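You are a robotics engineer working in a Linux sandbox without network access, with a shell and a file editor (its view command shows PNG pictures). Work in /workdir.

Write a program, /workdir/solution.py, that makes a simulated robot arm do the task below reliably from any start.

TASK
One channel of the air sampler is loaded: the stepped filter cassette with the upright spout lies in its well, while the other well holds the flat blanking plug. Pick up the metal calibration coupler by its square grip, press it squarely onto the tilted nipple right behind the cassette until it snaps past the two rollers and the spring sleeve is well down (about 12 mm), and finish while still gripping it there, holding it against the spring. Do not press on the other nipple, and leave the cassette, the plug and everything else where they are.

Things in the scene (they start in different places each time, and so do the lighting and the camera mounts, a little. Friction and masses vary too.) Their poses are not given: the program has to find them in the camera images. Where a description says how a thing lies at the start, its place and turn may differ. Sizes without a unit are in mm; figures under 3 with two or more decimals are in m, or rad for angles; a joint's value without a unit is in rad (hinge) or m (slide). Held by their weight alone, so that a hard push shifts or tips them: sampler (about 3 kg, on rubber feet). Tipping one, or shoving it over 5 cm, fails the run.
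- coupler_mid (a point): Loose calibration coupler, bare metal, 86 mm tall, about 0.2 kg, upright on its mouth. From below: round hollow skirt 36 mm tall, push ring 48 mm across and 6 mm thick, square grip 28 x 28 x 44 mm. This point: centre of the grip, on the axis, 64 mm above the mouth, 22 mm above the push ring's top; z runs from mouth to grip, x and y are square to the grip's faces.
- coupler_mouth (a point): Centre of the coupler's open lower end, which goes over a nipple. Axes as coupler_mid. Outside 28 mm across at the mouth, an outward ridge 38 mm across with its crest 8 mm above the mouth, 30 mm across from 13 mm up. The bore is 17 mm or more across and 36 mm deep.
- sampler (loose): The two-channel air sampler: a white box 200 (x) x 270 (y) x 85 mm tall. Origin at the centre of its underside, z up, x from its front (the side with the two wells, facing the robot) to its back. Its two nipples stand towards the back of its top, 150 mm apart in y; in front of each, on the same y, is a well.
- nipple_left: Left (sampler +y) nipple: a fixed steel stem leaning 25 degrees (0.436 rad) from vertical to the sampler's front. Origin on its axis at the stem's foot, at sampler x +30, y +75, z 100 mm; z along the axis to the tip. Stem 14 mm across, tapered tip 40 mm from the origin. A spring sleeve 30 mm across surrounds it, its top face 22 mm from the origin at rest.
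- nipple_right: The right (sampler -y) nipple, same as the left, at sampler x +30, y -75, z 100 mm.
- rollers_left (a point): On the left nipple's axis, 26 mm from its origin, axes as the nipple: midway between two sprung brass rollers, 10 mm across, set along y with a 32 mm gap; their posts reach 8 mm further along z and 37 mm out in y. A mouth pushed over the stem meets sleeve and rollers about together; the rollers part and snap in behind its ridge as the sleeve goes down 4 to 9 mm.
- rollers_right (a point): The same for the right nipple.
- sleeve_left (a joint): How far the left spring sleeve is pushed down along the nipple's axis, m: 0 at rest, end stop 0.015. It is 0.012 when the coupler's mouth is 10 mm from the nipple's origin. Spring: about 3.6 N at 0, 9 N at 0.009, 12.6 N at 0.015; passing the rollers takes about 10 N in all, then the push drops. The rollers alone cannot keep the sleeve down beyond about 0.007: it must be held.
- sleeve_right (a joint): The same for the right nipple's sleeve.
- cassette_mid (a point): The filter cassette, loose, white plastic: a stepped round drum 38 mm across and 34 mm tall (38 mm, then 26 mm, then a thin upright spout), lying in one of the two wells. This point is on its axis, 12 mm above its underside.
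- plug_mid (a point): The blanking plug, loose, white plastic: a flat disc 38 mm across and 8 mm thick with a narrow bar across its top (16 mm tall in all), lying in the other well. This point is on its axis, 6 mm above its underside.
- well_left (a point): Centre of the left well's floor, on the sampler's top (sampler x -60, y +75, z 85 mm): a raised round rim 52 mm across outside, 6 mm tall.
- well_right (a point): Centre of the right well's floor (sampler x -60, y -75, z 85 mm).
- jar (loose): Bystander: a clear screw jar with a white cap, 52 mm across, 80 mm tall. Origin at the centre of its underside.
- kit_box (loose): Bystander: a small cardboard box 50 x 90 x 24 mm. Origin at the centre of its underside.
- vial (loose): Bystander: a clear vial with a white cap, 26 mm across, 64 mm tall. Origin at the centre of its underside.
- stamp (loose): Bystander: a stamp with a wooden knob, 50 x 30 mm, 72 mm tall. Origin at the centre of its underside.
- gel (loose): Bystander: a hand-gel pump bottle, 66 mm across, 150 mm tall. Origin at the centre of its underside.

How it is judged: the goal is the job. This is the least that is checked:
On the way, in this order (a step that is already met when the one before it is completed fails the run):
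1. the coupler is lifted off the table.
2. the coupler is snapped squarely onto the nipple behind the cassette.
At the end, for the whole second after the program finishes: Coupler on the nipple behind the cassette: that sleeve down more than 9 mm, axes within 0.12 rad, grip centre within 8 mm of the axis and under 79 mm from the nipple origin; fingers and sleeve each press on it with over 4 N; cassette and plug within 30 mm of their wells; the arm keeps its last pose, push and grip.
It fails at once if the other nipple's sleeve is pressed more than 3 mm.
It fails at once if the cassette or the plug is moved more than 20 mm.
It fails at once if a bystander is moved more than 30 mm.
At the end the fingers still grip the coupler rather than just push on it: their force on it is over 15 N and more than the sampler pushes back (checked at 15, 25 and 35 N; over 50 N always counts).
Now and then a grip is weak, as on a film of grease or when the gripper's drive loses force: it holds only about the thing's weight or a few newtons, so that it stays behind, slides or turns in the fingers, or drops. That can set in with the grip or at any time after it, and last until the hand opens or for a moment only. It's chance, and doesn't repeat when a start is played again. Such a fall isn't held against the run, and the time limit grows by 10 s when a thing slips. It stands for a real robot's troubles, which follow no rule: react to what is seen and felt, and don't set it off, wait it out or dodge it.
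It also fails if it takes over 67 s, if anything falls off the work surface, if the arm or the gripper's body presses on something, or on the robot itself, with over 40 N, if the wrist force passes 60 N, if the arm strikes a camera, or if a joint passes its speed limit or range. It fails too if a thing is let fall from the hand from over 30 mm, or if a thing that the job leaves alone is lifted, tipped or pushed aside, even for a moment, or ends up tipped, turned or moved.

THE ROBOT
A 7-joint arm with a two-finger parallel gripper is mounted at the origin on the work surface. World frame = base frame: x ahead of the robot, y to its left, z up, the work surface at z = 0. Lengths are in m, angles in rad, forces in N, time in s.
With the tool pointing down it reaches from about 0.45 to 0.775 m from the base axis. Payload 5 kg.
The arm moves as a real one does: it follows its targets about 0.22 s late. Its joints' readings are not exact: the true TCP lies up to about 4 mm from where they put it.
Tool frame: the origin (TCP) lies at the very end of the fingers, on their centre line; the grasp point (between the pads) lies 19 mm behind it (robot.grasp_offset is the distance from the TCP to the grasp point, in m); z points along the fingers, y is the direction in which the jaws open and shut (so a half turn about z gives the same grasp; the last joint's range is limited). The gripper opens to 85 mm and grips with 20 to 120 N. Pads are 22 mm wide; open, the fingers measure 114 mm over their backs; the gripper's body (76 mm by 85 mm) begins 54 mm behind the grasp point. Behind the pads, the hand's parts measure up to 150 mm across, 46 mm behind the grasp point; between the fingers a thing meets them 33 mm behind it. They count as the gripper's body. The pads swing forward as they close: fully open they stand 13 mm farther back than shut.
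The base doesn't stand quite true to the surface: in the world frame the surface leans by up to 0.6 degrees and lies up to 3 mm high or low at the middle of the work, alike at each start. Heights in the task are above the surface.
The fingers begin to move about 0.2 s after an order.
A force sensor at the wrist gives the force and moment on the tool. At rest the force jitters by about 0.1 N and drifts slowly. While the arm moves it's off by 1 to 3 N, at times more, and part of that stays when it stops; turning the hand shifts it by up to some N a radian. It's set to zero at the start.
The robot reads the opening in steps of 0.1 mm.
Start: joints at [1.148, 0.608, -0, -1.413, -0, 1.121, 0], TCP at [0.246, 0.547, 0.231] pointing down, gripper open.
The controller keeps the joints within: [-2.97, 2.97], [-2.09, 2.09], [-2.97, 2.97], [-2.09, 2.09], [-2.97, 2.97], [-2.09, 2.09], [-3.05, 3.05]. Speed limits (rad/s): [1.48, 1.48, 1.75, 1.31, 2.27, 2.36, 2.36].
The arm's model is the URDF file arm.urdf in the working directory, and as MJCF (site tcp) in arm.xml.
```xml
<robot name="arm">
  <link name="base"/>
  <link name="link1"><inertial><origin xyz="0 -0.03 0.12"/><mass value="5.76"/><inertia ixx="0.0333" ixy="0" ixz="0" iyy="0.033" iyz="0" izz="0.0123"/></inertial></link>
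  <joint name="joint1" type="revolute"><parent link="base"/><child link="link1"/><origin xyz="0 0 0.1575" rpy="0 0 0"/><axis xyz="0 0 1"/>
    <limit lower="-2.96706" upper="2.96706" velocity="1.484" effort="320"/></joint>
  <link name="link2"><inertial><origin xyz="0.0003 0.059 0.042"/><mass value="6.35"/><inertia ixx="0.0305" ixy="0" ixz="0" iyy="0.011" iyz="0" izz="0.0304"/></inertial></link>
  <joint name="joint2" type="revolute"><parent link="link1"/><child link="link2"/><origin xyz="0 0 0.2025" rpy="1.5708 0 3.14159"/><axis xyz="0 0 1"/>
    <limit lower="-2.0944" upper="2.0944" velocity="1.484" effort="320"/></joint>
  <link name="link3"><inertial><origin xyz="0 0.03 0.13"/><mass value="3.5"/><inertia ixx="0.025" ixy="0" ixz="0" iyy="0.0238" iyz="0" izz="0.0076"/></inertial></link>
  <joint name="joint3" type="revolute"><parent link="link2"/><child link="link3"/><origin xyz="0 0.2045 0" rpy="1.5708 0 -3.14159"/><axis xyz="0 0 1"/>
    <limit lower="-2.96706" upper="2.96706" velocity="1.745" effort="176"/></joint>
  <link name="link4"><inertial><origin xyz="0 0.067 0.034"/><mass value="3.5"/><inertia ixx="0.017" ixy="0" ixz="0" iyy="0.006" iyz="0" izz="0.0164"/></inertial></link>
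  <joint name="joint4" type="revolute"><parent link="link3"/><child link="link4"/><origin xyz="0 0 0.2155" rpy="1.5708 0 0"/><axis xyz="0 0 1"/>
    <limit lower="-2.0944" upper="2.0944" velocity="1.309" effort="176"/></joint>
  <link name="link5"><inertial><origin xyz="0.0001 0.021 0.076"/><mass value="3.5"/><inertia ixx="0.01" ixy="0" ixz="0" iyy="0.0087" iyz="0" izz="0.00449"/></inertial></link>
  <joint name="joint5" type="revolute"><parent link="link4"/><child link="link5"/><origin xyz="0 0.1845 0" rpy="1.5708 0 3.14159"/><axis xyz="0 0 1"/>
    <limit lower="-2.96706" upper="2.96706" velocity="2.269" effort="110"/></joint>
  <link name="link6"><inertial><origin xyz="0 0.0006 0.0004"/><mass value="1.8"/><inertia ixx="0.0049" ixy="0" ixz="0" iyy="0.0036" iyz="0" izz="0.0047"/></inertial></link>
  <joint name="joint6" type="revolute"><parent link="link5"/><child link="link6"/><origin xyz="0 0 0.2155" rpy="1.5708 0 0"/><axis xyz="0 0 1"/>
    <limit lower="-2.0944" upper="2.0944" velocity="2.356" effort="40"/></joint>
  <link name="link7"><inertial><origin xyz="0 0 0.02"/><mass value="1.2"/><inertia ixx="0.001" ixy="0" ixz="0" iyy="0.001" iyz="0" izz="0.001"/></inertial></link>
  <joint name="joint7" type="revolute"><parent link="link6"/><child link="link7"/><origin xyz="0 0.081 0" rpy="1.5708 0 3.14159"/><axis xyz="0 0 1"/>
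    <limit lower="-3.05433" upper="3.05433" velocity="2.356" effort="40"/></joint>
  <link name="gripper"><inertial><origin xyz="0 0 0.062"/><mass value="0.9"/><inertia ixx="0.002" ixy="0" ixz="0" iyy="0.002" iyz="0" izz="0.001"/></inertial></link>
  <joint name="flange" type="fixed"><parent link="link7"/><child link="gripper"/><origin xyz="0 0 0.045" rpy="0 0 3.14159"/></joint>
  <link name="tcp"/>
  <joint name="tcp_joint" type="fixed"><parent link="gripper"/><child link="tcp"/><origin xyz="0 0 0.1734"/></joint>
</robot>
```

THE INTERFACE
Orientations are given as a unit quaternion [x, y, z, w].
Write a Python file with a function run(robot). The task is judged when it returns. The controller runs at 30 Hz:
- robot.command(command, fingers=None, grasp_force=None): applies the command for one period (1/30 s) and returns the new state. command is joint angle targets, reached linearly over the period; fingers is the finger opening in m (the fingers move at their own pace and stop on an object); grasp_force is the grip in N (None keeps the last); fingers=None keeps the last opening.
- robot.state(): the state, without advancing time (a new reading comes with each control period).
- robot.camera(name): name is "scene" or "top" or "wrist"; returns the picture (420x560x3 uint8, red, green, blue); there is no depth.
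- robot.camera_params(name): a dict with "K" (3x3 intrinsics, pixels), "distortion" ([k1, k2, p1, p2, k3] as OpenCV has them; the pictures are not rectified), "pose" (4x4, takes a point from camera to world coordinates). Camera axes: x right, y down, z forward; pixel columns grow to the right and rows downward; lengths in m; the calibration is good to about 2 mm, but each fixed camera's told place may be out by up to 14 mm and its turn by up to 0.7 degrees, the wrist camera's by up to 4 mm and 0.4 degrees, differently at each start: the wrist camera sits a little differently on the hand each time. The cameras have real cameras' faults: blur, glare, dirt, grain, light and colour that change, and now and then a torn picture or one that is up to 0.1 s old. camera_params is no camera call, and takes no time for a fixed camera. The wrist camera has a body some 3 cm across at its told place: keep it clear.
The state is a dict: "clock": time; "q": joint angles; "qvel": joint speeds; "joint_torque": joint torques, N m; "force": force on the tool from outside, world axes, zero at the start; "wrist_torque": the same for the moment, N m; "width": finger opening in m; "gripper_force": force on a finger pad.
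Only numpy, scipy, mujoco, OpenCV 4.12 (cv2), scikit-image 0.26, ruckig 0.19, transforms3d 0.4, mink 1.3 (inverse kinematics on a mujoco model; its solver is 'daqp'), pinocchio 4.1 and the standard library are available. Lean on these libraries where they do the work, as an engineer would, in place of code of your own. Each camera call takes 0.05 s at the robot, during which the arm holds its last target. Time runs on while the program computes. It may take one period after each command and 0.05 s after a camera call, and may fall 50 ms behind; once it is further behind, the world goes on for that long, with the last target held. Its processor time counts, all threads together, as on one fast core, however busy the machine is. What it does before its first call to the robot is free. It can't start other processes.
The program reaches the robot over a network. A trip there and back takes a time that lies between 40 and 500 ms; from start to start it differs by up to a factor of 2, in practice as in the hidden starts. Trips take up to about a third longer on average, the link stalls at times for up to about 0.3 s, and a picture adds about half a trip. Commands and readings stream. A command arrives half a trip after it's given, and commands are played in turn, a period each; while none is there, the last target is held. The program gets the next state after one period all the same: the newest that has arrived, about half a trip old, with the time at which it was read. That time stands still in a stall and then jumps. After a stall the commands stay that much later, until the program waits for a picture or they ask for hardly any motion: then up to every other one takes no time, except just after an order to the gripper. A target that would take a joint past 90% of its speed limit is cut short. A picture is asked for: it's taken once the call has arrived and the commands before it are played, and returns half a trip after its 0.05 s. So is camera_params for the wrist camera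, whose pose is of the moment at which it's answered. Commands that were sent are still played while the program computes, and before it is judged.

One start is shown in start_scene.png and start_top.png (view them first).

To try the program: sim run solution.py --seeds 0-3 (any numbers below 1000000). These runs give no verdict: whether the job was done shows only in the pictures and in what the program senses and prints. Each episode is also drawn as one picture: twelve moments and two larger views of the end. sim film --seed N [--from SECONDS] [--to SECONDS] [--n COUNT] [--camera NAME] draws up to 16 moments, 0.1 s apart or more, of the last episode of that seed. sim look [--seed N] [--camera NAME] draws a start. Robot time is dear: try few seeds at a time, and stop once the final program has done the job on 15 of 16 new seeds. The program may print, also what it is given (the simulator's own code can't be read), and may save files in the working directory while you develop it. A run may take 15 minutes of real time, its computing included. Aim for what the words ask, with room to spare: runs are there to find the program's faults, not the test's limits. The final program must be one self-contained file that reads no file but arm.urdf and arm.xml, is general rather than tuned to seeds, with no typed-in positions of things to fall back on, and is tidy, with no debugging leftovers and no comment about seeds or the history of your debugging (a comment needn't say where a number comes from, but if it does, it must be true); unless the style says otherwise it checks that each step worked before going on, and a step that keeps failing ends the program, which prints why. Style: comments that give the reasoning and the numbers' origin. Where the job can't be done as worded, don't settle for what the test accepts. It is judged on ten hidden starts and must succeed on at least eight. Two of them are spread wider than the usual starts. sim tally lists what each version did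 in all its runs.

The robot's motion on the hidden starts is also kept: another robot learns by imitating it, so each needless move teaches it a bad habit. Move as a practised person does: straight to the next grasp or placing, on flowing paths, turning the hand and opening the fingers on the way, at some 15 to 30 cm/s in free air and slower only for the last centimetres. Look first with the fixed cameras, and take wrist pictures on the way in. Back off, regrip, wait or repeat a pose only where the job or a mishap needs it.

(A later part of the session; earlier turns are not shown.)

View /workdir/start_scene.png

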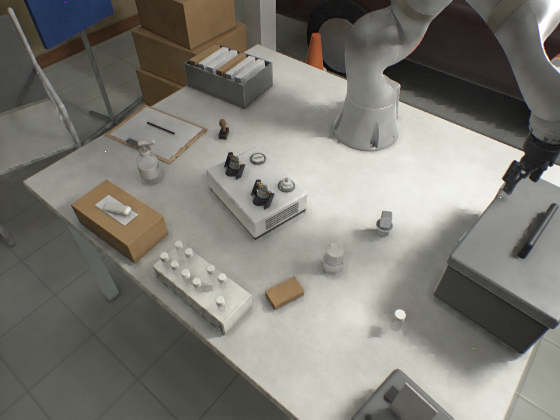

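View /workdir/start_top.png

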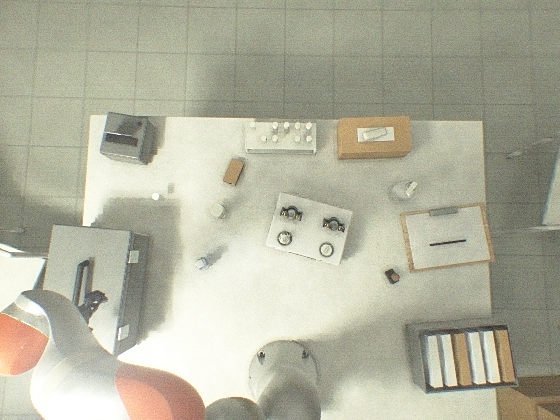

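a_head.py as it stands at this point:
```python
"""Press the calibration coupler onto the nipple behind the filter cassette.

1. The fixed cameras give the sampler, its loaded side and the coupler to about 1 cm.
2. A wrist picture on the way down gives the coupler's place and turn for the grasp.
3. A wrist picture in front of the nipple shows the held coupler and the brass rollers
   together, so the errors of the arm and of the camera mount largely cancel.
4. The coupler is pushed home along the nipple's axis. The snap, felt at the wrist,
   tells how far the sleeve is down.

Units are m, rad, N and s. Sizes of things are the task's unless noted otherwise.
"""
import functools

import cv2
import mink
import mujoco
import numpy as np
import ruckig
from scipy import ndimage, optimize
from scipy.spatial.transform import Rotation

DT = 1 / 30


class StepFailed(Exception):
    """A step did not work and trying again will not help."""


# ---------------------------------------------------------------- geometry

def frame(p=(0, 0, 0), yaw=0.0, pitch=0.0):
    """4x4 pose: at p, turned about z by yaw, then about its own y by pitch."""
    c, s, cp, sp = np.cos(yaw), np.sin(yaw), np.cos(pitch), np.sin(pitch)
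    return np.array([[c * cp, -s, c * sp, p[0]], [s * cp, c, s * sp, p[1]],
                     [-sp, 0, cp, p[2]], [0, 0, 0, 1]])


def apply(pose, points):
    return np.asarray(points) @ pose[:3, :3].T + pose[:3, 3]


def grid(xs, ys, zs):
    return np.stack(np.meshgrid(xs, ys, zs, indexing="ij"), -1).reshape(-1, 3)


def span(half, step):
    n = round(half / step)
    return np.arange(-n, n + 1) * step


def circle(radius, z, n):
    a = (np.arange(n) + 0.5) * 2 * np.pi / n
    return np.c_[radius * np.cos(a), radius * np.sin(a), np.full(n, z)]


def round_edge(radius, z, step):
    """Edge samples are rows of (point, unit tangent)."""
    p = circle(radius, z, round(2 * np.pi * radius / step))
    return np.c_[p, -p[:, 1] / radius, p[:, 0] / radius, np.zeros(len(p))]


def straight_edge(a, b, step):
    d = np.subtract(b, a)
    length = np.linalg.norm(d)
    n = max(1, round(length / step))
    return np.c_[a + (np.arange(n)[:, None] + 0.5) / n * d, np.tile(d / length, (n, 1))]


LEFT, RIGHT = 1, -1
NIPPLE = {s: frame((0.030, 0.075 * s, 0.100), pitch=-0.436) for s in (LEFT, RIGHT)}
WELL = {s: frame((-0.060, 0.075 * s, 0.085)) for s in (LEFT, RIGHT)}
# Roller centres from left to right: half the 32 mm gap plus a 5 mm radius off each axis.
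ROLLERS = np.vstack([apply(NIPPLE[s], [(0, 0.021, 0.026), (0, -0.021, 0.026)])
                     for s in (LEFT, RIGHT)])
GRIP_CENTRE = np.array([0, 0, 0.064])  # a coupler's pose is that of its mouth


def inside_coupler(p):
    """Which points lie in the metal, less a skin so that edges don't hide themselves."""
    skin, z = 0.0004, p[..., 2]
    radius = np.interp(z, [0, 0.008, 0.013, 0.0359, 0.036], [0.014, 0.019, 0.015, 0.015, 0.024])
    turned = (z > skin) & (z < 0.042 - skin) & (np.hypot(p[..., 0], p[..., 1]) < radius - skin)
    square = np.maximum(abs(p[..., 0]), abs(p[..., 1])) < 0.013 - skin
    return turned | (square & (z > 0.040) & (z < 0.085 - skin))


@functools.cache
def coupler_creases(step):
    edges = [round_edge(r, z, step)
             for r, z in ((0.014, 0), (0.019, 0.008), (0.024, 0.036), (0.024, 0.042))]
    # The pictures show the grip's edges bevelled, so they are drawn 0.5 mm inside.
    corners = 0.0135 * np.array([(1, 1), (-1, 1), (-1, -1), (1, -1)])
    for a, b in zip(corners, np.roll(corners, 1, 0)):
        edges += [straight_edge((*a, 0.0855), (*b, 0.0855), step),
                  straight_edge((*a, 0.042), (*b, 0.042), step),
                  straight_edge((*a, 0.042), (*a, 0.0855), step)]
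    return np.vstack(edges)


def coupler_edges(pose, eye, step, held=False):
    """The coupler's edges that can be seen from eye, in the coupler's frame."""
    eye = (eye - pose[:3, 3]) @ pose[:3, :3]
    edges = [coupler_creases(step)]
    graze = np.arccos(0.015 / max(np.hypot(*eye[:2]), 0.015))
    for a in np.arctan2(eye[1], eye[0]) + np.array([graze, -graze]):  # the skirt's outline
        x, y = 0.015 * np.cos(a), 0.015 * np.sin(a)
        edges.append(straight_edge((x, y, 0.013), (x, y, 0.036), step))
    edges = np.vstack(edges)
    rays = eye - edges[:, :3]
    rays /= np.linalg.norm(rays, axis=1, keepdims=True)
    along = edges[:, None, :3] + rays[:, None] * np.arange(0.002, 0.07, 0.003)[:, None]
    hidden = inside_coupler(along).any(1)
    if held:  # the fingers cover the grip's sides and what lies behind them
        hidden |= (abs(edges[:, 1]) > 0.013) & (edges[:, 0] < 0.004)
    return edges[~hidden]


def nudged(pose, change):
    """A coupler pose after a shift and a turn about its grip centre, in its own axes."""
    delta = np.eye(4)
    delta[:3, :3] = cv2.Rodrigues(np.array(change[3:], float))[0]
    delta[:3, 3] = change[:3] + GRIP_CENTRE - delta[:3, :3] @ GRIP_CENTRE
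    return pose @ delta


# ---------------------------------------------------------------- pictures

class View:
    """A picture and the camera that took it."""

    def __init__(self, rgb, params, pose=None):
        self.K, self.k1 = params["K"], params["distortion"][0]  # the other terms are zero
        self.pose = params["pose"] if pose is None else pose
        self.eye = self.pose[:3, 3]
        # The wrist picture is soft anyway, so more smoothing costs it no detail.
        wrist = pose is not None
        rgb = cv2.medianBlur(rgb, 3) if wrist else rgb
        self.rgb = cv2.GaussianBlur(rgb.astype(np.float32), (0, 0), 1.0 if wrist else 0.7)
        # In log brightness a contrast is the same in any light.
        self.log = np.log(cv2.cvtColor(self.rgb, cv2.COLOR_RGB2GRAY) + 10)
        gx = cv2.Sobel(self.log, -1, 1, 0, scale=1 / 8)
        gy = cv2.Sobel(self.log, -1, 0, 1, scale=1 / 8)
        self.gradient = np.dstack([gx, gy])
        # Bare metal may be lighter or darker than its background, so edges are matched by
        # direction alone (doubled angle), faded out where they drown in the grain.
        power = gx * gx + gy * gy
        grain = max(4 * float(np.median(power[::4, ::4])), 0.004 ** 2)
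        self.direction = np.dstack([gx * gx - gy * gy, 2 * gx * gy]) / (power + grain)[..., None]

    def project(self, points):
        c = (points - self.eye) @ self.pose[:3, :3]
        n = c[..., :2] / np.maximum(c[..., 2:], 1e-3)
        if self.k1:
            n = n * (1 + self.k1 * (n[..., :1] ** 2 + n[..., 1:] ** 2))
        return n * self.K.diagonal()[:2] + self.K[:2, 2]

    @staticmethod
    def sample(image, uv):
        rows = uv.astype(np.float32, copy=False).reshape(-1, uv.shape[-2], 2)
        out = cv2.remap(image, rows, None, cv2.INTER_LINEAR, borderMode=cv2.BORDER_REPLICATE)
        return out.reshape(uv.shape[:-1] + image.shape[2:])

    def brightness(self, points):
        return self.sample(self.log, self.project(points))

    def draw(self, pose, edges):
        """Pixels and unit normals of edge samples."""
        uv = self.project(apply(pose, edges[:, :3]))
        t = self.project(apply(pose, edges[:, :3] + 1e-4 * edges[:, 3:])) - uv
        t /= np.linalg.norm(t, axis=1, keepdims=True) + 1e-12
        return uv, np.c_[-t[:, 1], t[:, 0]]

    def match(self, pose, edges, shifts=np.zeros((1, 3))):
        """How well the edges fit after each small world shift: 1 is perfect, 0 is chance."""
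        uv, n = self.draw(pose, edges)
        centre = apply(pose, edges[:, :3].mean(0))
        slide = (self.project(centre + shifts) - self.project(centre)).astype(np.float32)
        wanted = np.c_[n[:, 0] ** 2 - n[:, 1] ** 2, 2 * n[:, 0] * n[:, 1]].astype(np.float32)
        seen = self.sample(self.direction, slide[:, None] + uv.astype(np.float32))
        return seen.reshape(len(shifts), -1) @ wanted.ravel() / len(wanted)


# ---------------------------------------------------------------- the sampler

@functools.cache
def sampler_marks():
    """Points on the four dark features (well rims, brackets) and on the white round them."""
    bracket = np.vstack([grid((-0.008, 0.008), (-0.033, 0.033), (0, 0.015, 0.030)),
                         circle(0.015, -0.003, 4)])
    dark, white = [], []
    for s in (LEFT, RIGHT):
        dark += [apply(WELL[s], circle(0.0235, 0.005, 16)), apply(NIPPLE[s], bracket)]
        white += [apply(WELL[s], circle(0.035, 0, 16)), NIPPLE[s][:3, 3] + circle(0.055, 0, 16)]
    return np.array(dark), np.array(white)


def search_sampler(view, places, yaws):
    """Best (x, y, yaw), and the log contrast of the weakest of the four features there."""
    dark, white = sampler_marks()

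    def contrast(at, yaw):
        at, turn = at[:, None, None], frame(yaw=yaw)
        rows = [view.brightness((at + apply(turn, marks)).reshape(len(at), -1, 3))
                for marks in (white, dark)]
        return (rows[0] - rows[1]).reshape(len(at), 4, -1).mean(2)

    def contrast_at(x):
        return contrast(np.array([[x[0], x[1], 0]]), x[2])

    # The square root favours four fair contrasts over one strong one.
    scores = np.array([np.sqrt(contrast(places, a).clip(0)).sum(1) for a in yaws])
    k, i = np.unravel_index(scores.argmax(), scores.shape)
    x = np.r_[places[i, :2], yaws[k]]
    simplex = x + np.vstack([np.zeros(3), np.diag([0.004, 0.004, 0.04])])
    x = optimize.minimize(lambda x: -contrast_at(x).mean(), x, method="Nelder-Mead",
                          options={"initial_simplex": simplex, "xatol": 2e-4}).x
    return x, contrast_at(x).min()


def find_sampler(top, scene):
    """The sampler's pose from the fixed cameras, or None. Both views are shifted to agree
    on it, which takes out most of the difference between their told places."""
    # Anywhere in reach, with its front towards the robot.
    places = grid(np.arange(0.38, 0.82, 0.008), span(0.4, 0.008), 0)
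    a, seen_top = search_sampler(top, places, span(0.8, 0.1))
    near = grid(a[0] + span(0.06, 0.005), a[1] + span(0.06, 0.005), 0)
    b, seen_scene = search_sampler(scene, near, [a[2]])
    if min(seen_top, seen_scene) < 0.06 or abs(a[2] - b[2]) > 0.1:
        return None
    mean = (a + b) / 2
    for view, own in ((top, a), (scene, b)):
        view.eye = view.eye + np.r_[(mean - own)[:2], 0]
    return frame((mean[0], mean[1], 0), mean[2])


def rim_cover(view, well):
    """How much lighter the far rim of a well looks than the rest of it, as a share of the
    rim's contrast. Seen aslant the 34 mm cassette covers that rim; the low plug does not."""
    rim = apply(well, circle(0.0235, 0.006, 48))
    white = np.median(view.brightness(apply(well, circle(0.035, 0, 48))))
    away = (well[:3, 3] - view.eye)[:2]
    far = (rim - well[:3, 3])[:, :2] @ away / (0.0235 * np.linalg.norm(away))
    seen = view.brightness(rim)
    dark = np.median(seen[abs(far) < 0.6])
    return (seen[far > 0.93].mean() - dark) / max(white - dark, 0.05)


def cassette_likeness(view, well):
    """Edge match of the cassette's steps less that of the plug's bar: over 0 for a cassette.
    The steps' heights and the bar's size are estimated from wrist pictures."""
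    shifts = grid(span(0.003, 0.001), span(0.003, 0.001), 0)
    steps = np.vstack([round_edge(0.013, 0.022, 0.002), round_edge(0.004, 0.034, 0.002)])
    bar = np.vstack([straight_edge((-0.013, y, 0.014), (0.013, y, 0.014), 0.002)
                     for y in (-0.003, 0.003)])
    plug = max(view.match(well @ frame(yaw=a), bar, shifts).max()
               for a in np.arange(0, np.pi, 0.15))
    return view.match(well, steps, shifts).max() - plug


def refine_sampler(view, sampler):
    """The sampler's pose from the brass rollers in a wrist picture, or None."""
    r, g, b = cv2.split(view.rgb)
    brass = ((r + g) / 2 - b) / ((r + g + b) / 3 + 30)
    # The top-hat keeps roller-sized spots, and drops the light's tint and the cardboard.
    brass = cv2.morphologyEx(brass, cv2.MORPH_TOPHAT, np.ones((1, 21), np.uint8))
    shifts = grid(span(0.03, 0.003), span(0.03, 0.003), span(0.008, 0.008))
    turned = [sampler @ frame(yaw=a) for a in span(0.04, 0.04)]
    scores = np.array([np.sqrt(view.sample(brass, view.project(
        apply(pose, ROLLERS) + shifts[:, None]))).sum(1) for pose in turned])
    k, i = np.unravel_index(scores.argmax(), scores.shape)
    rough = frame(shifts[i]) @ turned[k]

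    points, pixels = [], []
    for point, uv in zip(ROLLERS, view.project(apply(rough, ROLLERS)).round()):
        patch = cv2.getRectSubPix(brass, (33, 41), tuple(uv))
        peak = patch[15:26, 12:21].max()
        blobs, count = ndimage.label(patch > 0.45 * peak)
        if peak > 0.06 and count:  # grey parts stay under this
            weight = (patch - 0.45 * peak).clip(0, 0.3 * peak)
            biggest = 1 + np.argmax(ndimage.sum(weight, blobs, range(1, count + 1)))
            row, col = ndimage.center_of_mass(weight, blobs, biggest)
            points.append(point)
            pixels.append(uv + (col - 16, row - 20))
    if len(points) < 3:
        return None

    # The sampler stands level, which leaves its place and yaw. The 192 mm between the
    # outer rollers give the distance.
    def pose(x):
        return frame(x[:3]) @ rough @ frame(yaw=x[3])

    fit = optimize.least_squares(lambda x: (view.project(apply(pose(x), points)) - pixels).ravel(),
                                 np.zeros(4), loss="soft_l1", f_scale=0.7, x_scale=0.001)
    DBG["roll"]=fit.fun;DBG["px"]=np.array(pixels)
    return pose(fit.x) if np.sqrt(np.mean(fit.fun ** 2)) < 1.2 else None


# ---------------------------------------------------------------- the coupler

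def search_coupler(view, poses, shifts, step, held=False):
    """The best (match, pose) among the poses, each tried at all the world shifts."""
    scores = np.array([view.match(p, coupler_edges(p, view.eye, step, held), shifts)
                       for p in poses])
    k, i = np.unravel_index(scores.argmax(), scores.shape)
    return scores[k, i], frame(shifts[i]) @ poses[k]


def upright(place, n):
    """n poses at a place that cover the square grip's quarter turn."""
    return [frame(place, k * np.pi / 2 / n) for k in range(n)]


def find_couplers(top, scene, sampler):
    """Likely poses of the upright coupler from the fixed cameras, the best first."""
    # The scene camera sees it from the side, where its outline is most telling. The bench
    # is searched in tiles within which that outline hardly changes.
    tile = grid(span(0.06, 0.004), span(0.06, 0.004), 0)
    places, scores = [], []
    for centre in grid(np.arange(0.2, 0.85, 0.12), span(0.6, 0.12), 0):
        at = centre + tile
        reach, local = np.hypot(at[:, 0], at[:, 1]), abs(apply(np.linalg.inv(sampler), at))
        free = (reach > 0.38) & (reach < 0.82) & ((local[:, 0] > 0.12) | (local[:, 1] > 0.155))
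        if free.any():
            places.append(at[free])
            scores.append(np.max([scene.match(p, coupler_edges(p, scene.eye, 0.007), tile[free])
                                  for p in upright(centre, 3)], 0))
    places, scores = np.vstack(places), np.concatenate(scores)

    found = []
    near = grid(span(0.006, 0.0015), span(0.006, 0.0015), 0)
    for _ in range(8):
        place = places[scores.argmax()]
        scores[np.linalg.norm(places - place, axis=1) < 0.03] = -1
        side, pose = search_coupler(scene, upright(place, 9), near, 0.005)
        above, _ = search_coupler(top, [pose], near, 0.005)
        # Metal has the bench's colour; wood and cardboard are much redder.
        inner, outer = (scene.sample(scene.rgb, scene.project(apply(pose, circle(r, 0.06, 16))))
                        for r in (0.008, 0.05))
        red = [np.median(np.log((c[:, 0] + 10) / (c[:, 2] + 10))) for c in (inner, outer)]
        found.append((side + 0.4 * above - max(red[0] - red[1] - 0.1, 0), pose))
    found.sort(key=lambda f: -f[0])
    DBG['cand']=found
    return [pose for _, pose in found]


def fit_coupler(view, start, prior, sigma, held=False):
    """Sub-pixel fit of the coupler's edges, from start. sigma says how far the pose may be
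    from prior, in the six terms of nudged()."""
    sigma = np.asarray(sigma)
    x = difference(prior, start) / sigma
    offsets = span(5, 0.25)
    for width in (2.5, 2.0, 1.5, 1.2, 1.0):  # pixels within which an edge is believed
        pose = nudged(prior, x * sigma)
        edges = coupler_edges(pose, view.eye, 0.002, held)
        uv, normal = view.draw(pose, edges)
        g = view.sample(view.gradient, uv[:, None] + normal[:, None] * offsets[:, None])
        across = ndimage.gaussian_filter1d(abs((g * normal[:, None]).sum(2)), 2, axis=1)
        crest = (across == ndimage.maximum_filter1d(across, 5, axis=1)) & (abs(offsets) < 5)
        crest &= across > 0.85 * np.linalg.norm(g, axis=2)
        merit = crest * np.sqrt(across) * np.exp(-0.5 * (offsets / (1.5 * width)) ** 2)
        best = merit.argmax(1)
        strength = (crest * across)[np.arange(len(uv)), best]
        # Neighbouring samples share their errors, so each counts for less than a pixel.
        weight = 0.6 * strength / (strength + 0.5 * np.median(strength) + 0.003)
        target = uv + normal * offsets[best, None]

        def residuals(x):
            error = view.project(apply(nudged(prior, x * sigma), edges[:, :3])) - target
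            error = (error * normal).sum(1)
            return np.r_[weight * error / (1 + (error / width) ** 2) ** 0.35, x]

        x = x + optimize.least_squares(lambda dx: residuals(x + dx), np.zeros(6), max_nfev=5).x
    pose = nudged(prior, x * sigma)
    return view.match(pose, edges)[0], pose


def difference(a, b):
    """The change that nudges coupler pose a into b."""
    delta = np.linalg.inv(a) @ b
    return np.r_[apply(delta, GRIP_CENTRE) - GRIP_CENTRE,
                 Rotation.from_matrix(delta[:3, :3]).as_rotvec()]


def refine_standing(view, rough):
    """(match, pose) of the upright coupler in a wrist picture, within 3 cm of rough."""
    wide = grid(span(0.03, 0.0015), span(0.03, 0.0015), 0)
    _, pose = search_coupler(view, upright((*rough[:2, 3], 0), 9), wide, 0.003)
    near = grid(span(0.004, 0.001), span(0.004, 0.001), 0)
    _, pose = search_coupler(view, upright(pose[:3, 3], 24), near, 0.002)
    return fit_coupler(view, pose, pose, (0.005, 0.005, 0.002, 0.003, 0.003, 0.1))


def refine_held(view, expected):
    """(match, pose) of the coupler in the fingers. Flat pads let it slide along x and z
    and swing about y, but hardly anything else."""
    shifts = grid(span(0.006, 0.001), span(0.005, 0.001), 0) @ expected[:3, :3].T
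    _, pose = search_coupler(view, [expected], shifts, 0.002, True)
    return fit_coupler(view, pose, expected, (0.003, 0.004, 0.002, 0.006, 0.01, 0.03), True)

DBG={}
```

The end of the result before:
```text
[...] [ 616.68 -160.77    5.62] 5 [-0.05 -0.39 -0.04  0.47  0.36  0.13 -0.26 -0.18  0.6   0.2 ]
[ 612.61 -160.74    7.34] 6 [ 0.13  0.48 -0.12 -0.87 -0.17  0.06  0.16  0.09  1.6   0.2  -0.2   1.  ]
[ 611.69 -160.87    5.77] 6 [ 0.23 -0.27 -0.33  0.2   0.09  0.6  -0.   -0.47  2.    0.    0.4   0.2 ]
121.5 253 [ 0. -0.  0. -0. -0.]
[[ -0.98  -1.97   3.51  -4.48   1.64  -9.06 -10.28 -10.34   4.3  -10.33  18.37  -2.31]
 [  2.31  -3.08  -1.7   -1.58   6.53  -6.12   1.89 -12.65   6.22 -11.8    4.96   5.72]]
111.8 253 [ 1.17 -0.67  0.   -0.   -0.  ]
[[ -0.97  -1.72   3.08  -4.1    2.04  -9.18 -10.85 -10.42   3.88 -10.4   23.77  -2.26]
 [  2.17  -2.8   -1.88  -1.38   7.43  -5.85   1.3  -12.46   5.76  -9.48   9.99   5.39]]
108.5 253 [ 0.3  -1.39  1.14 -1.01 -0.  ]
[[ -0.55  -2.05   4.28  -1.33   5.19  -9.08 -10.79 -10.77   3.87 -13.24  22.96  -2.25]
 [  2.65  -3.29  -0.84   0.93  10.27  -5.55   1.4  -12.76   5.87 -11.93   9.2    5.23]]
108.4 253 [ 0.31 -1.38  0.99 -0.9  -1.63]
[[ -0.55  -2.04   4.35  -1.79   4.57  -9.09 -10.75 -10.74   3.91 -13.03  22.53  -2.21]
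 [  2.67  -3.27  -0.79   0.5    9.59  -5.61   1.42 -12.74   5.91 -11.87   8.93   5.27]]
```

```bash
cd /workdir; python - <<'E'
s=open('a_head.py').read()
s=s.replace('''    seen = view.brightness(rim)
''','''    seen = np.min([view.brightness(apply(well, circle(r, 0.006, 48)))
                   for r in (0.020, 0.022, 0.024, 0.026, 0.028)], 0)
''').replace("return (seen[far > 0.93].mean() - dark)","return (seen[far > 0.95].mean() - dark)")
s=s.replace('''    near = grid(span(0.004, 0.001), span(0.004, 0.001), 0)
''','''    near = grid(span(0.004, 0.001), span(0.004, 0.001), span(0.006, 0.003))
''').replace("(0.005, 0.005, 0.002, 0.003, 0.003, 0.1)","(0.005, 0.005, 0.003, 0.003, 0.003, 0.1)").replace("(0.003, 0.004, 0.002, 0.006","(0.003, 0.004, 0.003, 0.006")
s=s.replace("np.arange(0.38, 0.82, 0.008), span(0.4, 0.008)","np.arange(0.40, 0.82, 0.009), span(0.38, 0.009)")
open('a_head.py','w').write(s)
E
python t4.py | cut -c1-100
cat > b_arm.py <<'E'


# ---------------------------------------------------------------- the arm

def rounded_path(corners, blend=0.13):
    """Dense points along a polyline whose corners are cut by parabolas of up to blend."""
    t = np.linspace(0, 1, 80)[:, None]
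    pieces, here = [], corners[0]
    for i in range(1, len(corners) - 1):
        corner, ahead = corners[i], corners[i + 1]
        if i < len(corners) - 2:  # leave half of the leg to the next corner
            ahead = (corner + ahead) / 2
        a, b = (corner + (p - corner) * blend / max(np.linalg.norm(p - corner), blend)
                for p in (here, ahead))
        pieces += [here + t * (a - here), (1 - t) ** 2 * a + 2 * t * (1 - t) * corner + t * t * b]
        here = b
    return np.vstack(pieces + [here + t * (corners[-1] - here)])


class Arm:
    """Cartesian motion, the gripper and the wrist camera."""

    def __init__(self, robot):
        model = mujoco.MjModel.from_xml_path("arm.xml")
        self.config = mink.Configuration(model)
        self.reach = mink.FrameTask("tcp", "site", position_cost=1.0, orientation_cost=0.3)
        # The spare joint is used to keep the elbow up.
        self.posture = mink.PostureTask(model, cost=[0, 0, 0.01, 0, 0, 0, 0])
        self.posture.set_target(np.zeros(7))
        self.limits = [mink.ConfigurationLimit(model, min_distance_from_limits=0.02)]

        self.robot = robot
        self.state = robot.state()
        self.q = np.array(self.state["q"])
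        self.target = self.measured()
        self.fingers = None  # an order waiting to go out with the next command
        self.lens = robot.camera_params("wrist")
        self.mount = np.linalg.inv(self.target) @ self.lens["pose"]

    def forward(self, q):
        self.config.update(q)
        return self.config.get_transform_frame_to_world("tcp", "site").as_matrix()

    def measured(self):
        """The tool's pose at the moment of the newest force reading."""
        return self.forward(self.state["q"])

    def solve(self, pose, rounds):
        self.config.update(self.q)
        self.reach.set_target(mink.SE3.from_matrix(pose))
        for _ in range(rounds):
            change = mink.solve_ik(self.config, [self.reach, self.posture], 1.0, "daqp",
                                   damping=1e-5, limits=self.limits)
            self.config.integrate_inplace(change, min(1.0, 0.3 / (abs(change).max() + 1e-9)))
        return self.config.q

    def can_reach(self, pose):
        return np.allclose(self.forward(self.solve(pose, 25)), pose, atol=5e-4)

    def step(self, pose=None):
        """One control period towards pose, or holding the last target."""
        if pose is not None:
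            self.target, self.q = pose, self.solve(pose, 3)
        force = None if self.fingers is None else GRIP_FORCE
        self.state = self.robot.command(self.q, self.fingers, force)
        self.fingers = None

    def wait(self, seconds, until=lambda: False):
        for _ in range(round(seconds / DT)):
            self.step()
            if until():
                return True
        return False

    def move(self, goal, via=(), speed=0.28, end_speed=0.0, turn_from=0.0, abort=lambda: False):
        """One flowing move past the via points. The hand turns on the way, from the share
        turn_from of the path on. If abort() says so, it brakes and returns False."""
        points = rounded_path(np.array([self.target[:3, 3], *via, goal[:3, 3]]))
        gaps = np.linalg.norm(np.diff(points, axis=0), axis=1) + 1e-9
        share = ((np.r_[0, gaps.cumsum()] / gaps.sum() - turn_from) / (1 - turn_from)).clip(0, 1)
        share = share * share * (3 - 2 * share)
        start = self.target[:3, :3]
        turn = Rotation.from_matrix(goal[:3, :3] @ start.T).as_rotvec()
        # A radian counts as 0.2 m: 1.4 rad/s at most, well inside the wrist's limits.
        way = np.r_[0, np.hypot(gaps, 0.2 * np.linalg.norm(turn) * np.diff(share)).cumsum()]

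        timing = ruckig.Ruckig(1, DT)
        now, out = ruckig.InputParameter(1), ruckig.OutputParameter(1)
        now.target_position, now.target_velocity = [way[-1]], [end_speed]
        now.max_velocity, now.max_acceleration, now.max_jerk = [speed], [0.7], [3.0]
        completed, result = True, ruckig.Result.Working
        while result == ruckig.Result.Working:
            result = timing.update(now, out)
            out.pass_to_input(now)
            s = out.new_position[0]
            pose = frame([np.interp(s, way, axis) for axis in points.T])
            pose[:3, :3] = cv2.Rodrigues(turn * np.interp(s, way, share))[0] @ start
            self.step(pose)
            if completed and abort():
                completed = False
                now.control_interface, now.target_velocity = ruckig.ControlInterface.Velocity, [0]
        return completed

    def look(self, settle):
        """A wrist picture. The arm trails its target: by about 1 mm 0.2 s after a move and
        by 0.3 mm after 0.35 s (measured), and the picture may be 0.1 s old."""
        self.wait(settle)
        return View(self.robot.camera("wrist"), self.lens, self.forward(self.q) @ self.mount)
E
cat > c_try.py <<'E'

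GRIP_FORCE=70.
def run(robot):
    cv2.setNumThreads(1);np.set_printoptions(precision=2,suppress=True,linewidth=200)
    arm=Arm(robot)
    top,scene=[View(robot.camera(n),robot.camera_params(n)) for n in('top','scene')]
    S=find_sampler(top,scene);side=max((LEFT,RIGHT),key=lambda s:rim_cover(scene,S@WELL[s]))
    C=find_couplers(top,scene,S)[0]
    def face(C,y0):
        y=np.arctan2(C[1,0],C[0,0]);return frame(C[:3,3],y0+(y-y0+np.pi/4)%(np.pi/2)-np.pi/4)
    GR=frame((0,0,.066),pitch=.24)@np.diag([1.,-1,-1,1])@frame((0,0,robot.grasp_offset))
    C=face(C,0);V=C@GR@frame((0,0,-.07));arm.fingers=.065
    arm.move(V,[(V[0,3],V[1,3],.25)])
    sc,C2=refine_standing(arm.look(.3),C);C2=face(C2,np.arctan2(C[1,0],C[0,0]));print(sc,difference(C,C2)*1e3)
    G=C2@GR;arm.move(G,[apply(G,[0,0,-.045])],.15);arm.fingers=0
    arm.wait(2.5,lambda:arm.state['gripper_force']>50);print(arm.state['width'])
    N=S@NIPPLE[side];P=N@frame((0,0,.1))@GR;h=P[2,3]+.01
    arm.move(P,[(G[0,3],G[1,3],h)],turn_from=.1)
    v=arm.look(.45);sc,H=refine_held(v,arm.target@np.linalg.inv(GR));S=refine_sampler(v,S)
    print(side,sc,difference(arm.target@np.linalg.inv(GR),H)*1e3,S[:3,3]*1e3,cassette_likeness(v,S@WELL[-side]))
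    GR=np.linalg.inv(H)@arm.target;N=S@NIPPLE[side];arm.step();f0=arm.state['force'];t0=arm.state['wrist_torque']
    arm.move(N@frame((0,0,.046))@GR,[(N@frame((0,0,.065))@GR)[:3,3]],.12,.015)
    z=.046
    for i in range(120):
        z=max(z-.015*DT,.011);arm.step(N@frame((0,0,z))@GR)
        f=(arm.state['force']-f0)@N[:3,:3]
        if i%2==0 and 10<i<106 or i==119:print((np.linalg.inv(N)@arm.measured()@np.linalg.inv(GR))[:3,3]*1e3,f,(arm.state['wrist_torque']-t0)@N[:3,:3])
        if f[2]>25:break
E
cat a_head.py b_arm.py c_try.py > probe3.py; sim run probe3.py --seeds 4-6
```

```text
R [0.361 0.864] [ 0.562 -0.28 ] [0.49  0.438 0.287] [ 0.383  0.597 -0.339] [0.359 0.226 0.62 ] 0.63 
R [0.578 0.776] [-0.186  0.036] [0.748 0.621 0.245] [0.525 0.454 0.3  ] [0.438 0.642 0.257] 0.55 0.2
R [0.431 0.76 ] [0.3   0.149] [0.63  0.504 0.259] [0.437 0.224 0.616] [0.425 0.194 0.617] 0.48 0.28
R [0.621 0.951] [ 0.051 -0.632] [0.604 0.598 0.266] [0.444 0.485 0.305] [0.436 0.225 0.609] 0.53 0.2
R [0.575 0.985] [-0.004  0.169] [0.612 0.438 0.32 ] [0.421 0.203 0.611] [ 0.395  0.512 -0.186] 0.5 0
L [0.816 0.542] [ 0.096 -0.015] [0.643 0.548 0.226] [0.482 0.486 0.512] [0.401 0.421 0.34 ] 0.47 0.2
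L [0.798 0.649] [0.182 0.041] [0.639 0.547 0.426] [0.456 0.246 0.627] [0.444 0.496 0.515] 0.51 0.29
R [0.448 0.951] [-0.126  0.597] [0.704 0.47  0.364] [0.407 0.208 0.628] [0.399 0.495 0.373] 0.48 0.2
L [0.636 0.576] [ 0.137 -0.144] [0.619 0.329 0.317] [0.467 0.226 0.607] [0.459 0.506 0.508] 0.51 0.2
L [0.632 0.487] [ 0.021 -0.349] [0.566 0.556 0.35 ] [0.449 0.18  0.621] [0.412 0.664 0.289] 0.5 0.27
R [0.607 0.843] [0.294 0.381] [0.616 0.379 0.336] [0.483 0.676 0.292] [0.479 0.499 0.527] 0.51 0.28
L [0.771 0.448] [-0.387  0.258] [0.572 0.519 0.306] [0.444 0.207 0.607] [ 0.386  0.577 -0.367] 0.45 
stand 0.4076855 [442.326 282.213  -0.024] -0.06552533494658307 0.1413412094116211
at    0.6068757 [442.537 281.249   1.718] 1.4772517364682332
   0.56 [ -1.087  -1.366   1.62    1.752  -1.296 -19.149] [ 640.177 -191.004    9.084] -0.295 [-0.3 
   0.56 [ -1.154  -1.421   1.557   1.935  -0.135 -20.439] [ 640.301 -190.511    8.583] -0.298 [-0.3 
   0.57 [ -3.402  -2.377   0.257   1.396   0.124 -24.151] [ 639.076 -190.566    7.716] -0.298 [-0.3 
   0.57 [ -1.415  -1.397   1.301   2.503  -0.354 -23.902] [ 639.103 -189.694    8.335] -0.304 [-0.3 
stand 0.5036019 [616.859 236.778  -4.241] 0.6733426597930515 0.1263432502746582
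at    0.61156636 [617.131 237.039  -0.919] 0.6540610449636489
   0.57 [-0.609  3.091  1.278 -0.317  3.934  9.402] [582.971 -92.461   6.931] 0.258 [-0.2  0.4  0.3 
   0.52 [-0.351  3.147  1.556 -0.87   3.387 11.331] [583.529 -91.804   6.56 ] 0.261 [-0.2  0.3  0.4 
   0.57 [-0.511  3.079  1.455 -1.124  4.48  12.121] [581.63  -92.784   6.388] 0.262 [-0.2  0.4  0.4 
   0.51 [-1.218  3.296  0.881 -0.604  4.874  8.777] [581.703 -92.311   6.762] 0.255 [-0.2  0.1  0.2 
stand 0.5923852 [491.656 252.841  -5.305] 1.332416388919556 0.1227729320526123
at    0.76305735 [497.653 253.88    2.686] 1.3475934817344752
   0.57 [-1.105 -1.197  2.843  0.418 -1.79  -9.134] [ 586.911 -132.997    7.327] -0.255 [-0.1  0.1  
   0.56 [-2.704 -1.765  1.876  0.524 -0.482 -5.012] [ 587.715 -132.534    7.224] -0.255 [ 0.   0.1 -
   0.6 [-1.399 -1.297  2.698 -0.615 -4.089 -9.293] [ 585.721 -132.484    7.226] -0.257 [-0.1  0.3  0
   0.63 [-1.302 -1.503  2.817 -0.031 -1.8   -6.057] [ 585.774 -131.629    7.145] -0.261 [-0.2  0.1  
stand 0.6051315 [594.594 268.491   2.112] 1.1681209021462167 0.14059805870056152
at    0.745446 [594.434 269.238   2.359] 1.1306770060550568
   0.57 [-0.623  0.473  0.557  1.486  1.926  0.263] [ 552.452 -202.649    8.897] 0.028 [-0.3 -0.   0
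   0.59 [-1.617  0.063  0.005  1.516  0.101  5.95 ] [ 552.998 -202.037    8.615] 0.025 [-0.3 -0.4  0
   0.64 [-1.143  0.308  0.331  2.433  0.652  0.689] [ 551.176 -202.487    8.602] 0.029 [-0.3 -0.   0
   0.64 [-1.341  0.292  0.246  2.344 -0.291  1.399] [ 550.349 -201.074    9.599] 0.025 [-0.3 -0.6  0
seed 4: ran (16.77 s, 0.97 s of it while the program computed)
  peaks (forces smoothed over 0.04 s; joint_speed as a share of its limit): {'wrist_N': 9.04, 'joint_speed': 0.38}
  printed:
    0.44486558 [  9.5  -11.05   2.45   0.     0.    87.27]
    0.027233
    -1 0.543081 [-2.48  1.91 -0.68 -0.18  2.69  8.86] [569.   -36.51   3.17] -0.16620651
    [-0.49 -0.1  48.27] [ 0.04 -0.18 -0.57] [ 0.01 -0.01 -0.01]
    [-0.35 -0.06 46.62] [ 0.11  0.2  -0.32] [ 0.01 -0.01 -0.  ]
    [-0.24 -0.06 45.12] [ 0.28  0.07 -0.31] [ 0.   -0.01 -0.  ]
    [-0.21 -0.03 44.09] [0.23 0.12 0.06] [-0. -0. -0.]
    [-0.18 -0.02 43.  ] [ 0.04 -0.15  0.39] [ 0. -0. -0.]
    [-0.17 -0.02 41.94] [ 0.42 -0.05  0.29] [ 0. -0. -0.]
    [-0.16 -0.01 40.78] [ 0.35 -0.21 -0.16] [-0.   -0.   -0.01]
    [-0.15 -0.01 40.02] [ 0.37  0.08 -0.16] [ 0.   -0.01  0.  ]
    [-0.16 -0.01 38.89] [0.19 0.2  0.2 ] [ 0.01 -0.   -0.  ]
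    [-0.15 -0.01 37.76] [ 0.04  0.29 -0.2 ] [ 0.    0.   -0.01]
    [-0.15 -0.01 36.88] [-0.1   0.17 -0.33] [ 0. -0. -0.]
    [-0.16 -0.   35.88] [0.48 0.08 0.16] [ 0. -0. -0.]
    [-0.16 -0.01 34.75] [ 0.04 -0.09  0.09] [-0. -0. -0.]
    [-0.16 -0.01 33.75] [ 0.09 -0.14  0.08] [ 0.    0.   -0.01]
    [-0.16 -0.01 32.75] [0.07 0.06 0.04] [ 0.   -0.   -0.01]
    [-0.15 -0.01 31.75] [0.23 0.23 0.13] [ 0.01  0.01 -0.01]
    [-0.15 -0.01 30.75] [0.13 0.25 0.17] [-0.01 -0.   -0.  ]
    [-0.16 -0.   30.  ] [-0.13  0.03  0.33] [-0.    0.01  0.  ]
    [-0.15 -0.01 28.76] [ 0.31  0.07 -0.2 ] [ 0.  0. -0.]
    [-0.15  0.   27.76] [ 0.23 -0.03  0.12] [ 0. -0. -0.]
    [-0.15  0.04 26.76] [0.15 2.57 1.91] [ 0.6   0.09 -0.12]
    [-0.14  0.18 25.78] [0.24 3.12 2.04] [ 0.72  0.12 -0.14]
    [-0.13  0.17 24.81] [-0.14  1.64  7.17] [ 0.38  0.35 -0.07]
    [-0.11  0.15 23.87] [0.02 1.8  8.14] [ 0.42  0.44 -0.09]
    [-0.11  0.15 23.26] [0.09 2.08 8.  ] [ 0.42  0.43 -0.08]
    [-0.09  0.14 22.14] [0.02 2.17 7.1 ] [ 0.42  0.36 -0.08]
    [-0.09  0.14 20.86] [-0.14  2.06  5.79] [ 0.42  0.27 -0.07]
    [-0.11  0.13 19.97] [0.27 2.06 4.69] [ 0.4   0.23 -0.08]
    [-0.1   0.13 18.95] [0.1  1.65 3.57] [ 0.42  0.15 -0.07]
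    [-0.1   0.13 17.81] [0.13 1.74 2.68] [ 0.41  0.1  -0.07]
    [-0.1   0.14 16.94] [0.01 2.52 5.39] [ 0.56  0.21 -0.11]
    [-0.08  0.15 15.86] [0.06 1.34 8.22] [ 0.23  0.35 -0.05]
    [-0.07  0.12 14.89] [-0.07  1.07  8.99] [ 0.3   0.41 -0.06]
    [-0.06  0.1  13.91] [0.38 1.23 9.57] [ 0.29  0.42 -0.05]
    [-0.06  0.11 13.05] [0.34 1.28 9.83] [ 0.27  0.45 -0.05]
    [-0.06  0.1  12.21] [ 0.37  1.23 10.53] [ 0.27  0.45 -0.05]
    [-0.05  0.09 11.79] [ 0.28  1.07 10.91] [ 0.26  0.47 -0.05]
    [-0.05  0.09 11.5 ] [ 0.55  1.24 10.87] [ 0.25  0.47 -0.05]
    [-0.03  0.09 11.33] [ 0.52  1.05 11.13] [ 0.25  0.49 -0.04]
    [-0.04  0.1  11.25] [ 0.42  1.03 11.12] [ 0.25  0.5  -0.04]
    [-0.04  0.09 11.2 ] [ 0.29  0.99 11.03] [ 0.25  0.49 -0.05]
    [-0.03  0.09 11.17] [ 0.42  1.01 11.23] [ 0.26  0.5  -0.05]
    [-0.04  0.1  11.16] [ 0.35  1.03 11.23] [ 0.26  0.51 -0.05]
    [-0.03  0.09 11.15] [ 0.2   1.02 11.27] [ 0.26  0.5  -0.04]
    [-0.04  0.1  11.15] [ 0.34  1.04 11.15] [ 0.25  0.51 -0.05]
    [-0.03  0.09 11.15] [ 0.35  1.12 11.29] [ 0.25  0.51 -0.04]
    [-0.04  0.09 11.15] [ 0.31  1.04 11.2 ] [ 0.26  0.5  -0.05]
    [-0.04  0.08 11.14] [ 0.37  0.98 11.26] [ 0.26  0.5  -0.05]
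seed 5: ran (16.42 s, 0.95 s of it while the program computed)
  peaks (forces smoothed over 0.04 s; joint_speed as a share of its limit): {'wrist_N': 27.11, 'joint_speed': 0.62}
  printed:
    0.61719865 [  7.     3.85   3.89   0.     0.   129.6 ]
    0.027233
    1 0.5708189 [-1.3   1.17  2.94 -0.42 -0.49  0.47] [523.98   1.03   4.72] -0.50645226
    [-0.43 -0.29 52.52] [ 0.33  0.23 -0.32] [-0.01 -0.02  0.01]
    [-0.32 -0.18 49.42] [ 0.29 -0.43 -0.12] [-0.01 -0.    0.01]
    [-0.25 -0.12 47.7 ] [ 0.3  -0.1   0.24] [ 0.   -0.01  0.01]
    [-0.18 -0.08 45.82] [-0.45 -0.06  0.29] [-0.01  0.01  0.02]
    [-0.15 -0.05 44.71] [ 0.07 -0.33  0.09] [-0.01  0.    0.01]
    [-0.14 -0.05 43.42] [-0.16 -0.39 -0.13] [-0.01 -0.01  0.01]
    [-0.14 -0.04 42.34] [-0.23 -0.33  0.03] [-0.01  0.    0.01]
    [-0.12 -0.04 41.44] [-0.37 -0.34  0.21] [-0.    0.    0.01]
    [-0.12 -0.03 40.41] [-0.1  -0.61 -0.02] [-0.    0.01  0.02]
    [-0.11 -0.03 39.28] [-0.03 -0.12  0.25] [-0.01  0.01  0.01]
    [-0.12 -0.04 38.27] [-0.   -0.42  0.4 ] [0.   0.01 0.01]
    [-0.12 -0.03 37.27] [-0.09 -0.2   0.28] [0.01 0.01 0.  ]
    [-0.11 -0.04 36.26] [-0.24 -0.32  0.05] [0.01 0.   0.  ]
    [-0.11 -0.02 35.26] [-0.47 -0.22  0.19] [-0. -0.  0.]
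    [-0.11 -0.02 34.26] [-0.27 -0.13  0.05] [ 0.   -0.    0.01]
    [-0.13 -0.03 33.39] [-0.28 -0.09 -0.1 ] [-0.01  0.    0.01]
    [-0.13 -0.03 32.26] [-0.38 -0.44 -0.25] [-0.01 -0.    0.01]
    [-0.12 -0.03 31.26] [-0.29 -0.07 -0.  ] [-0.01 -0.    0.01]
    [-0.09  0.06 30.41] [-0.5   2.3   1.46] [ 0.61  0.14 -0.12]
    [-0.08  0.21 29.31] [-0.59  2.76  2.11] [ 0.75  0.18 -0.15]
    [-0.07  0.24 28.57] [-0.39  3.18  2.4 ] [ 0.84  0.22 -0.16]
    [-0.06  0.32 27.33] [-0.65  3.81  2.89] [ 1.03  0.26 -0.21]
    [-0.04  0.34 26.5 ] [-0.69  3.83  6.84] [ 1.    0.44 -0.21]
    [-0.04  0.31 25.41] [-0.43  3.    8.05] [ 0.85  0.5  -0.17]
    [-0.02  0.32 24.41] [-0.46  2.99  6.7 ] [ 0.86  0.44 -0.16]
    [-0.03  0.32 23.52] [-0.33  3.14  5.95] [ 0.89  0.37 -0.17]
    [-0.03  0.31 22.38] [-0.28  3.28  4.91] [ 0.9   0.3  -0.17]
    [-0.03  0.31 21.36] [-0.13  3.32  3.79] [ 0.92  0.24 -0.17]
    [-0.03  0.31 20.59] [0.01 3.32 3.27] [ 0.94  0.2  -0.18]
    [-0.03  0.33 19.36] [-0.15  3.3   4.69] [ 0.97  0.3  -0.18]
    [-0.01  0.33 18.37] [-0.25  3.43  6.53] [ 0.93  0.34 -0.17]
    [ 0.    0.32 17.52] [-0.29  3.42  7.22] [ 0.88  0.38 -0.16]
    [-0.02  0.22 16.42] [0.29 1.23 9.29] [ 0.41  0.47 -0.08]
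    [-0.02  0.18 15.55] [0.17 1.51 9.86] [ 0.43  0.49 -0.07]
    [-0.    0.18 14.44] [ 0.09  1.25 10.44] [ 0.43  0.53 -0.07]
    [-0.    0.2  13.57] [ 0.21  1.34 11.05] [ 0.42  0.56 -0.07]
    [ 0.02  0.19 12.58] [ 0.02  1.51 11.74] [ 0.43  0.56 -0.08]
    [ 0.01  0.19 11.98] [ 0.24  1.27 12.03] [ 0.43  0.58 -0.07]
    [ 0.04  0.21 11.68] [ 0.46  1.24 19.96] [ 0.38  0.94 -0.06]
    [ 0.04  0.23 11.61] [ 0.26  0.96 22.53] [ 0.35  1.09 -0.05]
seed 6: ran (16.65 s, 0.88 s of it while the program computed)
  peaks (forces smoothed over 0.04 s; joint_speed as a share of its limit): {'wrist_N': 6.77, 'joint_speed': 0.64}
  printed:
    0.6053348 [ 0.93 -0.24  4.55  0.    0.   55.81]
    0.027233
    1 0.47837964 [-1.65 -0.89 -1.61  1.76  1.28 -8.26] [649.42 -84.72  10.26] -0.4148348
    [-0.22 -0.02 48.36] [ 0.28 -0.19 -0.14] [ 0.   -0.    0.01]
    [-0.18 -0.02 46.88] [ 0.31 -0.26  0.16] [ 0.01 -0.    0.01]
    [-0.18 -0.02 45.46] [ 0.34 -0.31 -0.19] [0.01 0.   0.01]
    [-0.15 -0.03 44.25] [ 0.73 -0.46 -0.31] [-0. -0.  0.]
    [-0.14 -0.04 43.13] [ 0.54 -0.    0.16] [-0.    0.    0.01]
    [-0.14 -0.03 42.07] [ 0.49 -0.39  0.09] [-0.    0.    0.01]
    [-0.14 -0.02 41.03] [ 0.12 -0.42  0.25] [0.   0.   0.01]
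    [-0.15 -0.   39.88] [ 0.07 -0.58  0.17] [0.   0.01 0.01]
    [-0.14 -0.   39.  ] [ 0.07 -0.16  0.11] [ 0.01 -0.    0.  ]
    [-0.14 -0.01 38.  ] [ 0.12 -0.31  0.2 ] [-0.    0.    0.01]
    [-0.14 -0.   37.  ] [ 0.08 -0.19  0.05] [ 0.   -0.    0.01]
    [-0.14 -0.   35.99] [ 0.03 -0.23  0.04] [-0.    0.01  0.01]
    [-0.14 -0.   35.99] [ 0.03 -0.23  0.04] [-0.    0.01  0.01]
    [-0.14 -0.   35.99] [ 0.03 -0.23  0.04] [-0.    0.01  0.01]
    [-0.15 -0.01 32.99] [ 0.01 -0.32  0.32] [-0.    0.    0.01]
    [-0.14 -0.01 31.89] [ 0.34 -0.26  0.08] [-0.   -0.    0.02]
    [-0.16 -0.01 31.17] [ 0.26 -0.36 -0.03] [-0.01 -0.01  0.02]
    [-0.15 -0.01 30.65] [ 0.6  -0.76  0.09] [0.   0.   0.02]
    [-0.14 -0.01 30.12] [ 0.15 -0.37  0.35] [0.01 0.01 0.02]
    [-0.14 -0.   29.18] [ 0.17 -0.53  0.24] [ 0.   -0.    0.02]
    [-0.13 -0.   28.32] [-0.11 -0.19  0.13] [0.01 0.03 0.  ]
    [-0.2  -0.02 27.4 ] [-0.79 -0.17  0.19] [-0.02  0.18  0.01]
    [-0.23 -0.02 26.43] [-0.32 -0.35 -0.1 ] [-0.01  0.17  0.01]
    [-0.22 -0.02 25.46] [-0.5  -0.42 -0.29] [-0.01  0.16  0.01]
    [-0.24 -0.01 24.71] [-0.17 -0.34 -0.31] [-0.01  0.16  0.01]
    [-0.22 -0.02 23.6 ] [-0.29  0.01 -0.22] [-0.    0.15  0.01]
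    [-0.22 -0.01 22.48] [-0.32 -0.41 -0.24] [-0.01  0.14  0.02]
    [-0.22 -0.01 21.61] [-0.31 -0.67 -0.1 ] [-0.01  0.14  0.01]
    [-0.21 -0.15 20.5 ] [-0.37 -3.13  1.67] [-0.63  0.22  0.15]
    [-0.2  -0.29 19.39] [-0.69 -3.44  2.12] [-0.76  0.23  0.16]
    [-0.19 -0.3  18.54] [-0.42 -1.82  6.39] [-0.44  0.45  0.1 ]
    [-0.15 -0.22 17.64] [-0.64 -2.58  8.09] [-0.57  0.64  0.14]
    [-0.14 -0.22 16.54] [-0.6  -2.43  7.62] [-0.57  0.62  0.13]
    [-0.16 -0.24 15.52] [-0.9  -2.71  6.58] [-0.56  0.56  0.13]
    [-0.16 -0.23 14.63] [-0.53 -2.58  6.13] [-0.56  0.52  0.13]
    [-0.18 -0.22 13.73] [-0.47 -2.36  5.4 ] [-0.55  0.48  0.12]
    [-0.19 -0.23 12.76] [-0.46 -2.69  4.08] [-0.54  0.39  0.11]
    [-0.2  -0.24 11.95] [-0.59 -2.48  3.07] [-0.54  0.33  0.11]
    [-0.21 -0.22 11.54] [-0.61 -2.44  3.12] [-0.53  0.33  0.11]
    [-0.21 -0.23 11.31] [-0.69 -2.48  3.4 ] [-0.52  0.34  0.1 ]
    [-0.2  -0.22 11.18] [-0.54 -2.35  3.8 ] [-0.52  0.37  0.1 ]
    [-0.21 -0.22 11.09] [-0.69 -2.37  3.73] [-0.52  0.38  0.11]
    [-0.22 -0.22 11.06] [-0.7  -2.35  3.94] [-0.52  0.39  0.1 ]
    [-0.2  -0.22 11.04] [-0.67 -2.43  3.99] [-0.52  0.4   0.11]
    [-0.2  -0.21 11.03] [-0.76 -2.34  4.05] [-0.52  0.4   0.11]
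    [-0.21 -0.21 11.02] [-0.56 -2.36  4.07] [-0.52  0.4   0.1 ]
    [-0.2  -0.22 11.02] [-0.63 -2.3   3.99] [-0.52  0.4   0.1 ]
    [-0.2  -0.2  11.02] [-0.67 -2.38  4.01] [-0.52  0.41  0.11]
seed 4 drawn, picture: /workdir/pics/film_22_4.png
seed 5 drawn, picture: /workdir/pics/film_22_5.png
seed 6 drawn, picture: /workdir/pics/film_22_6.png
3 run
```

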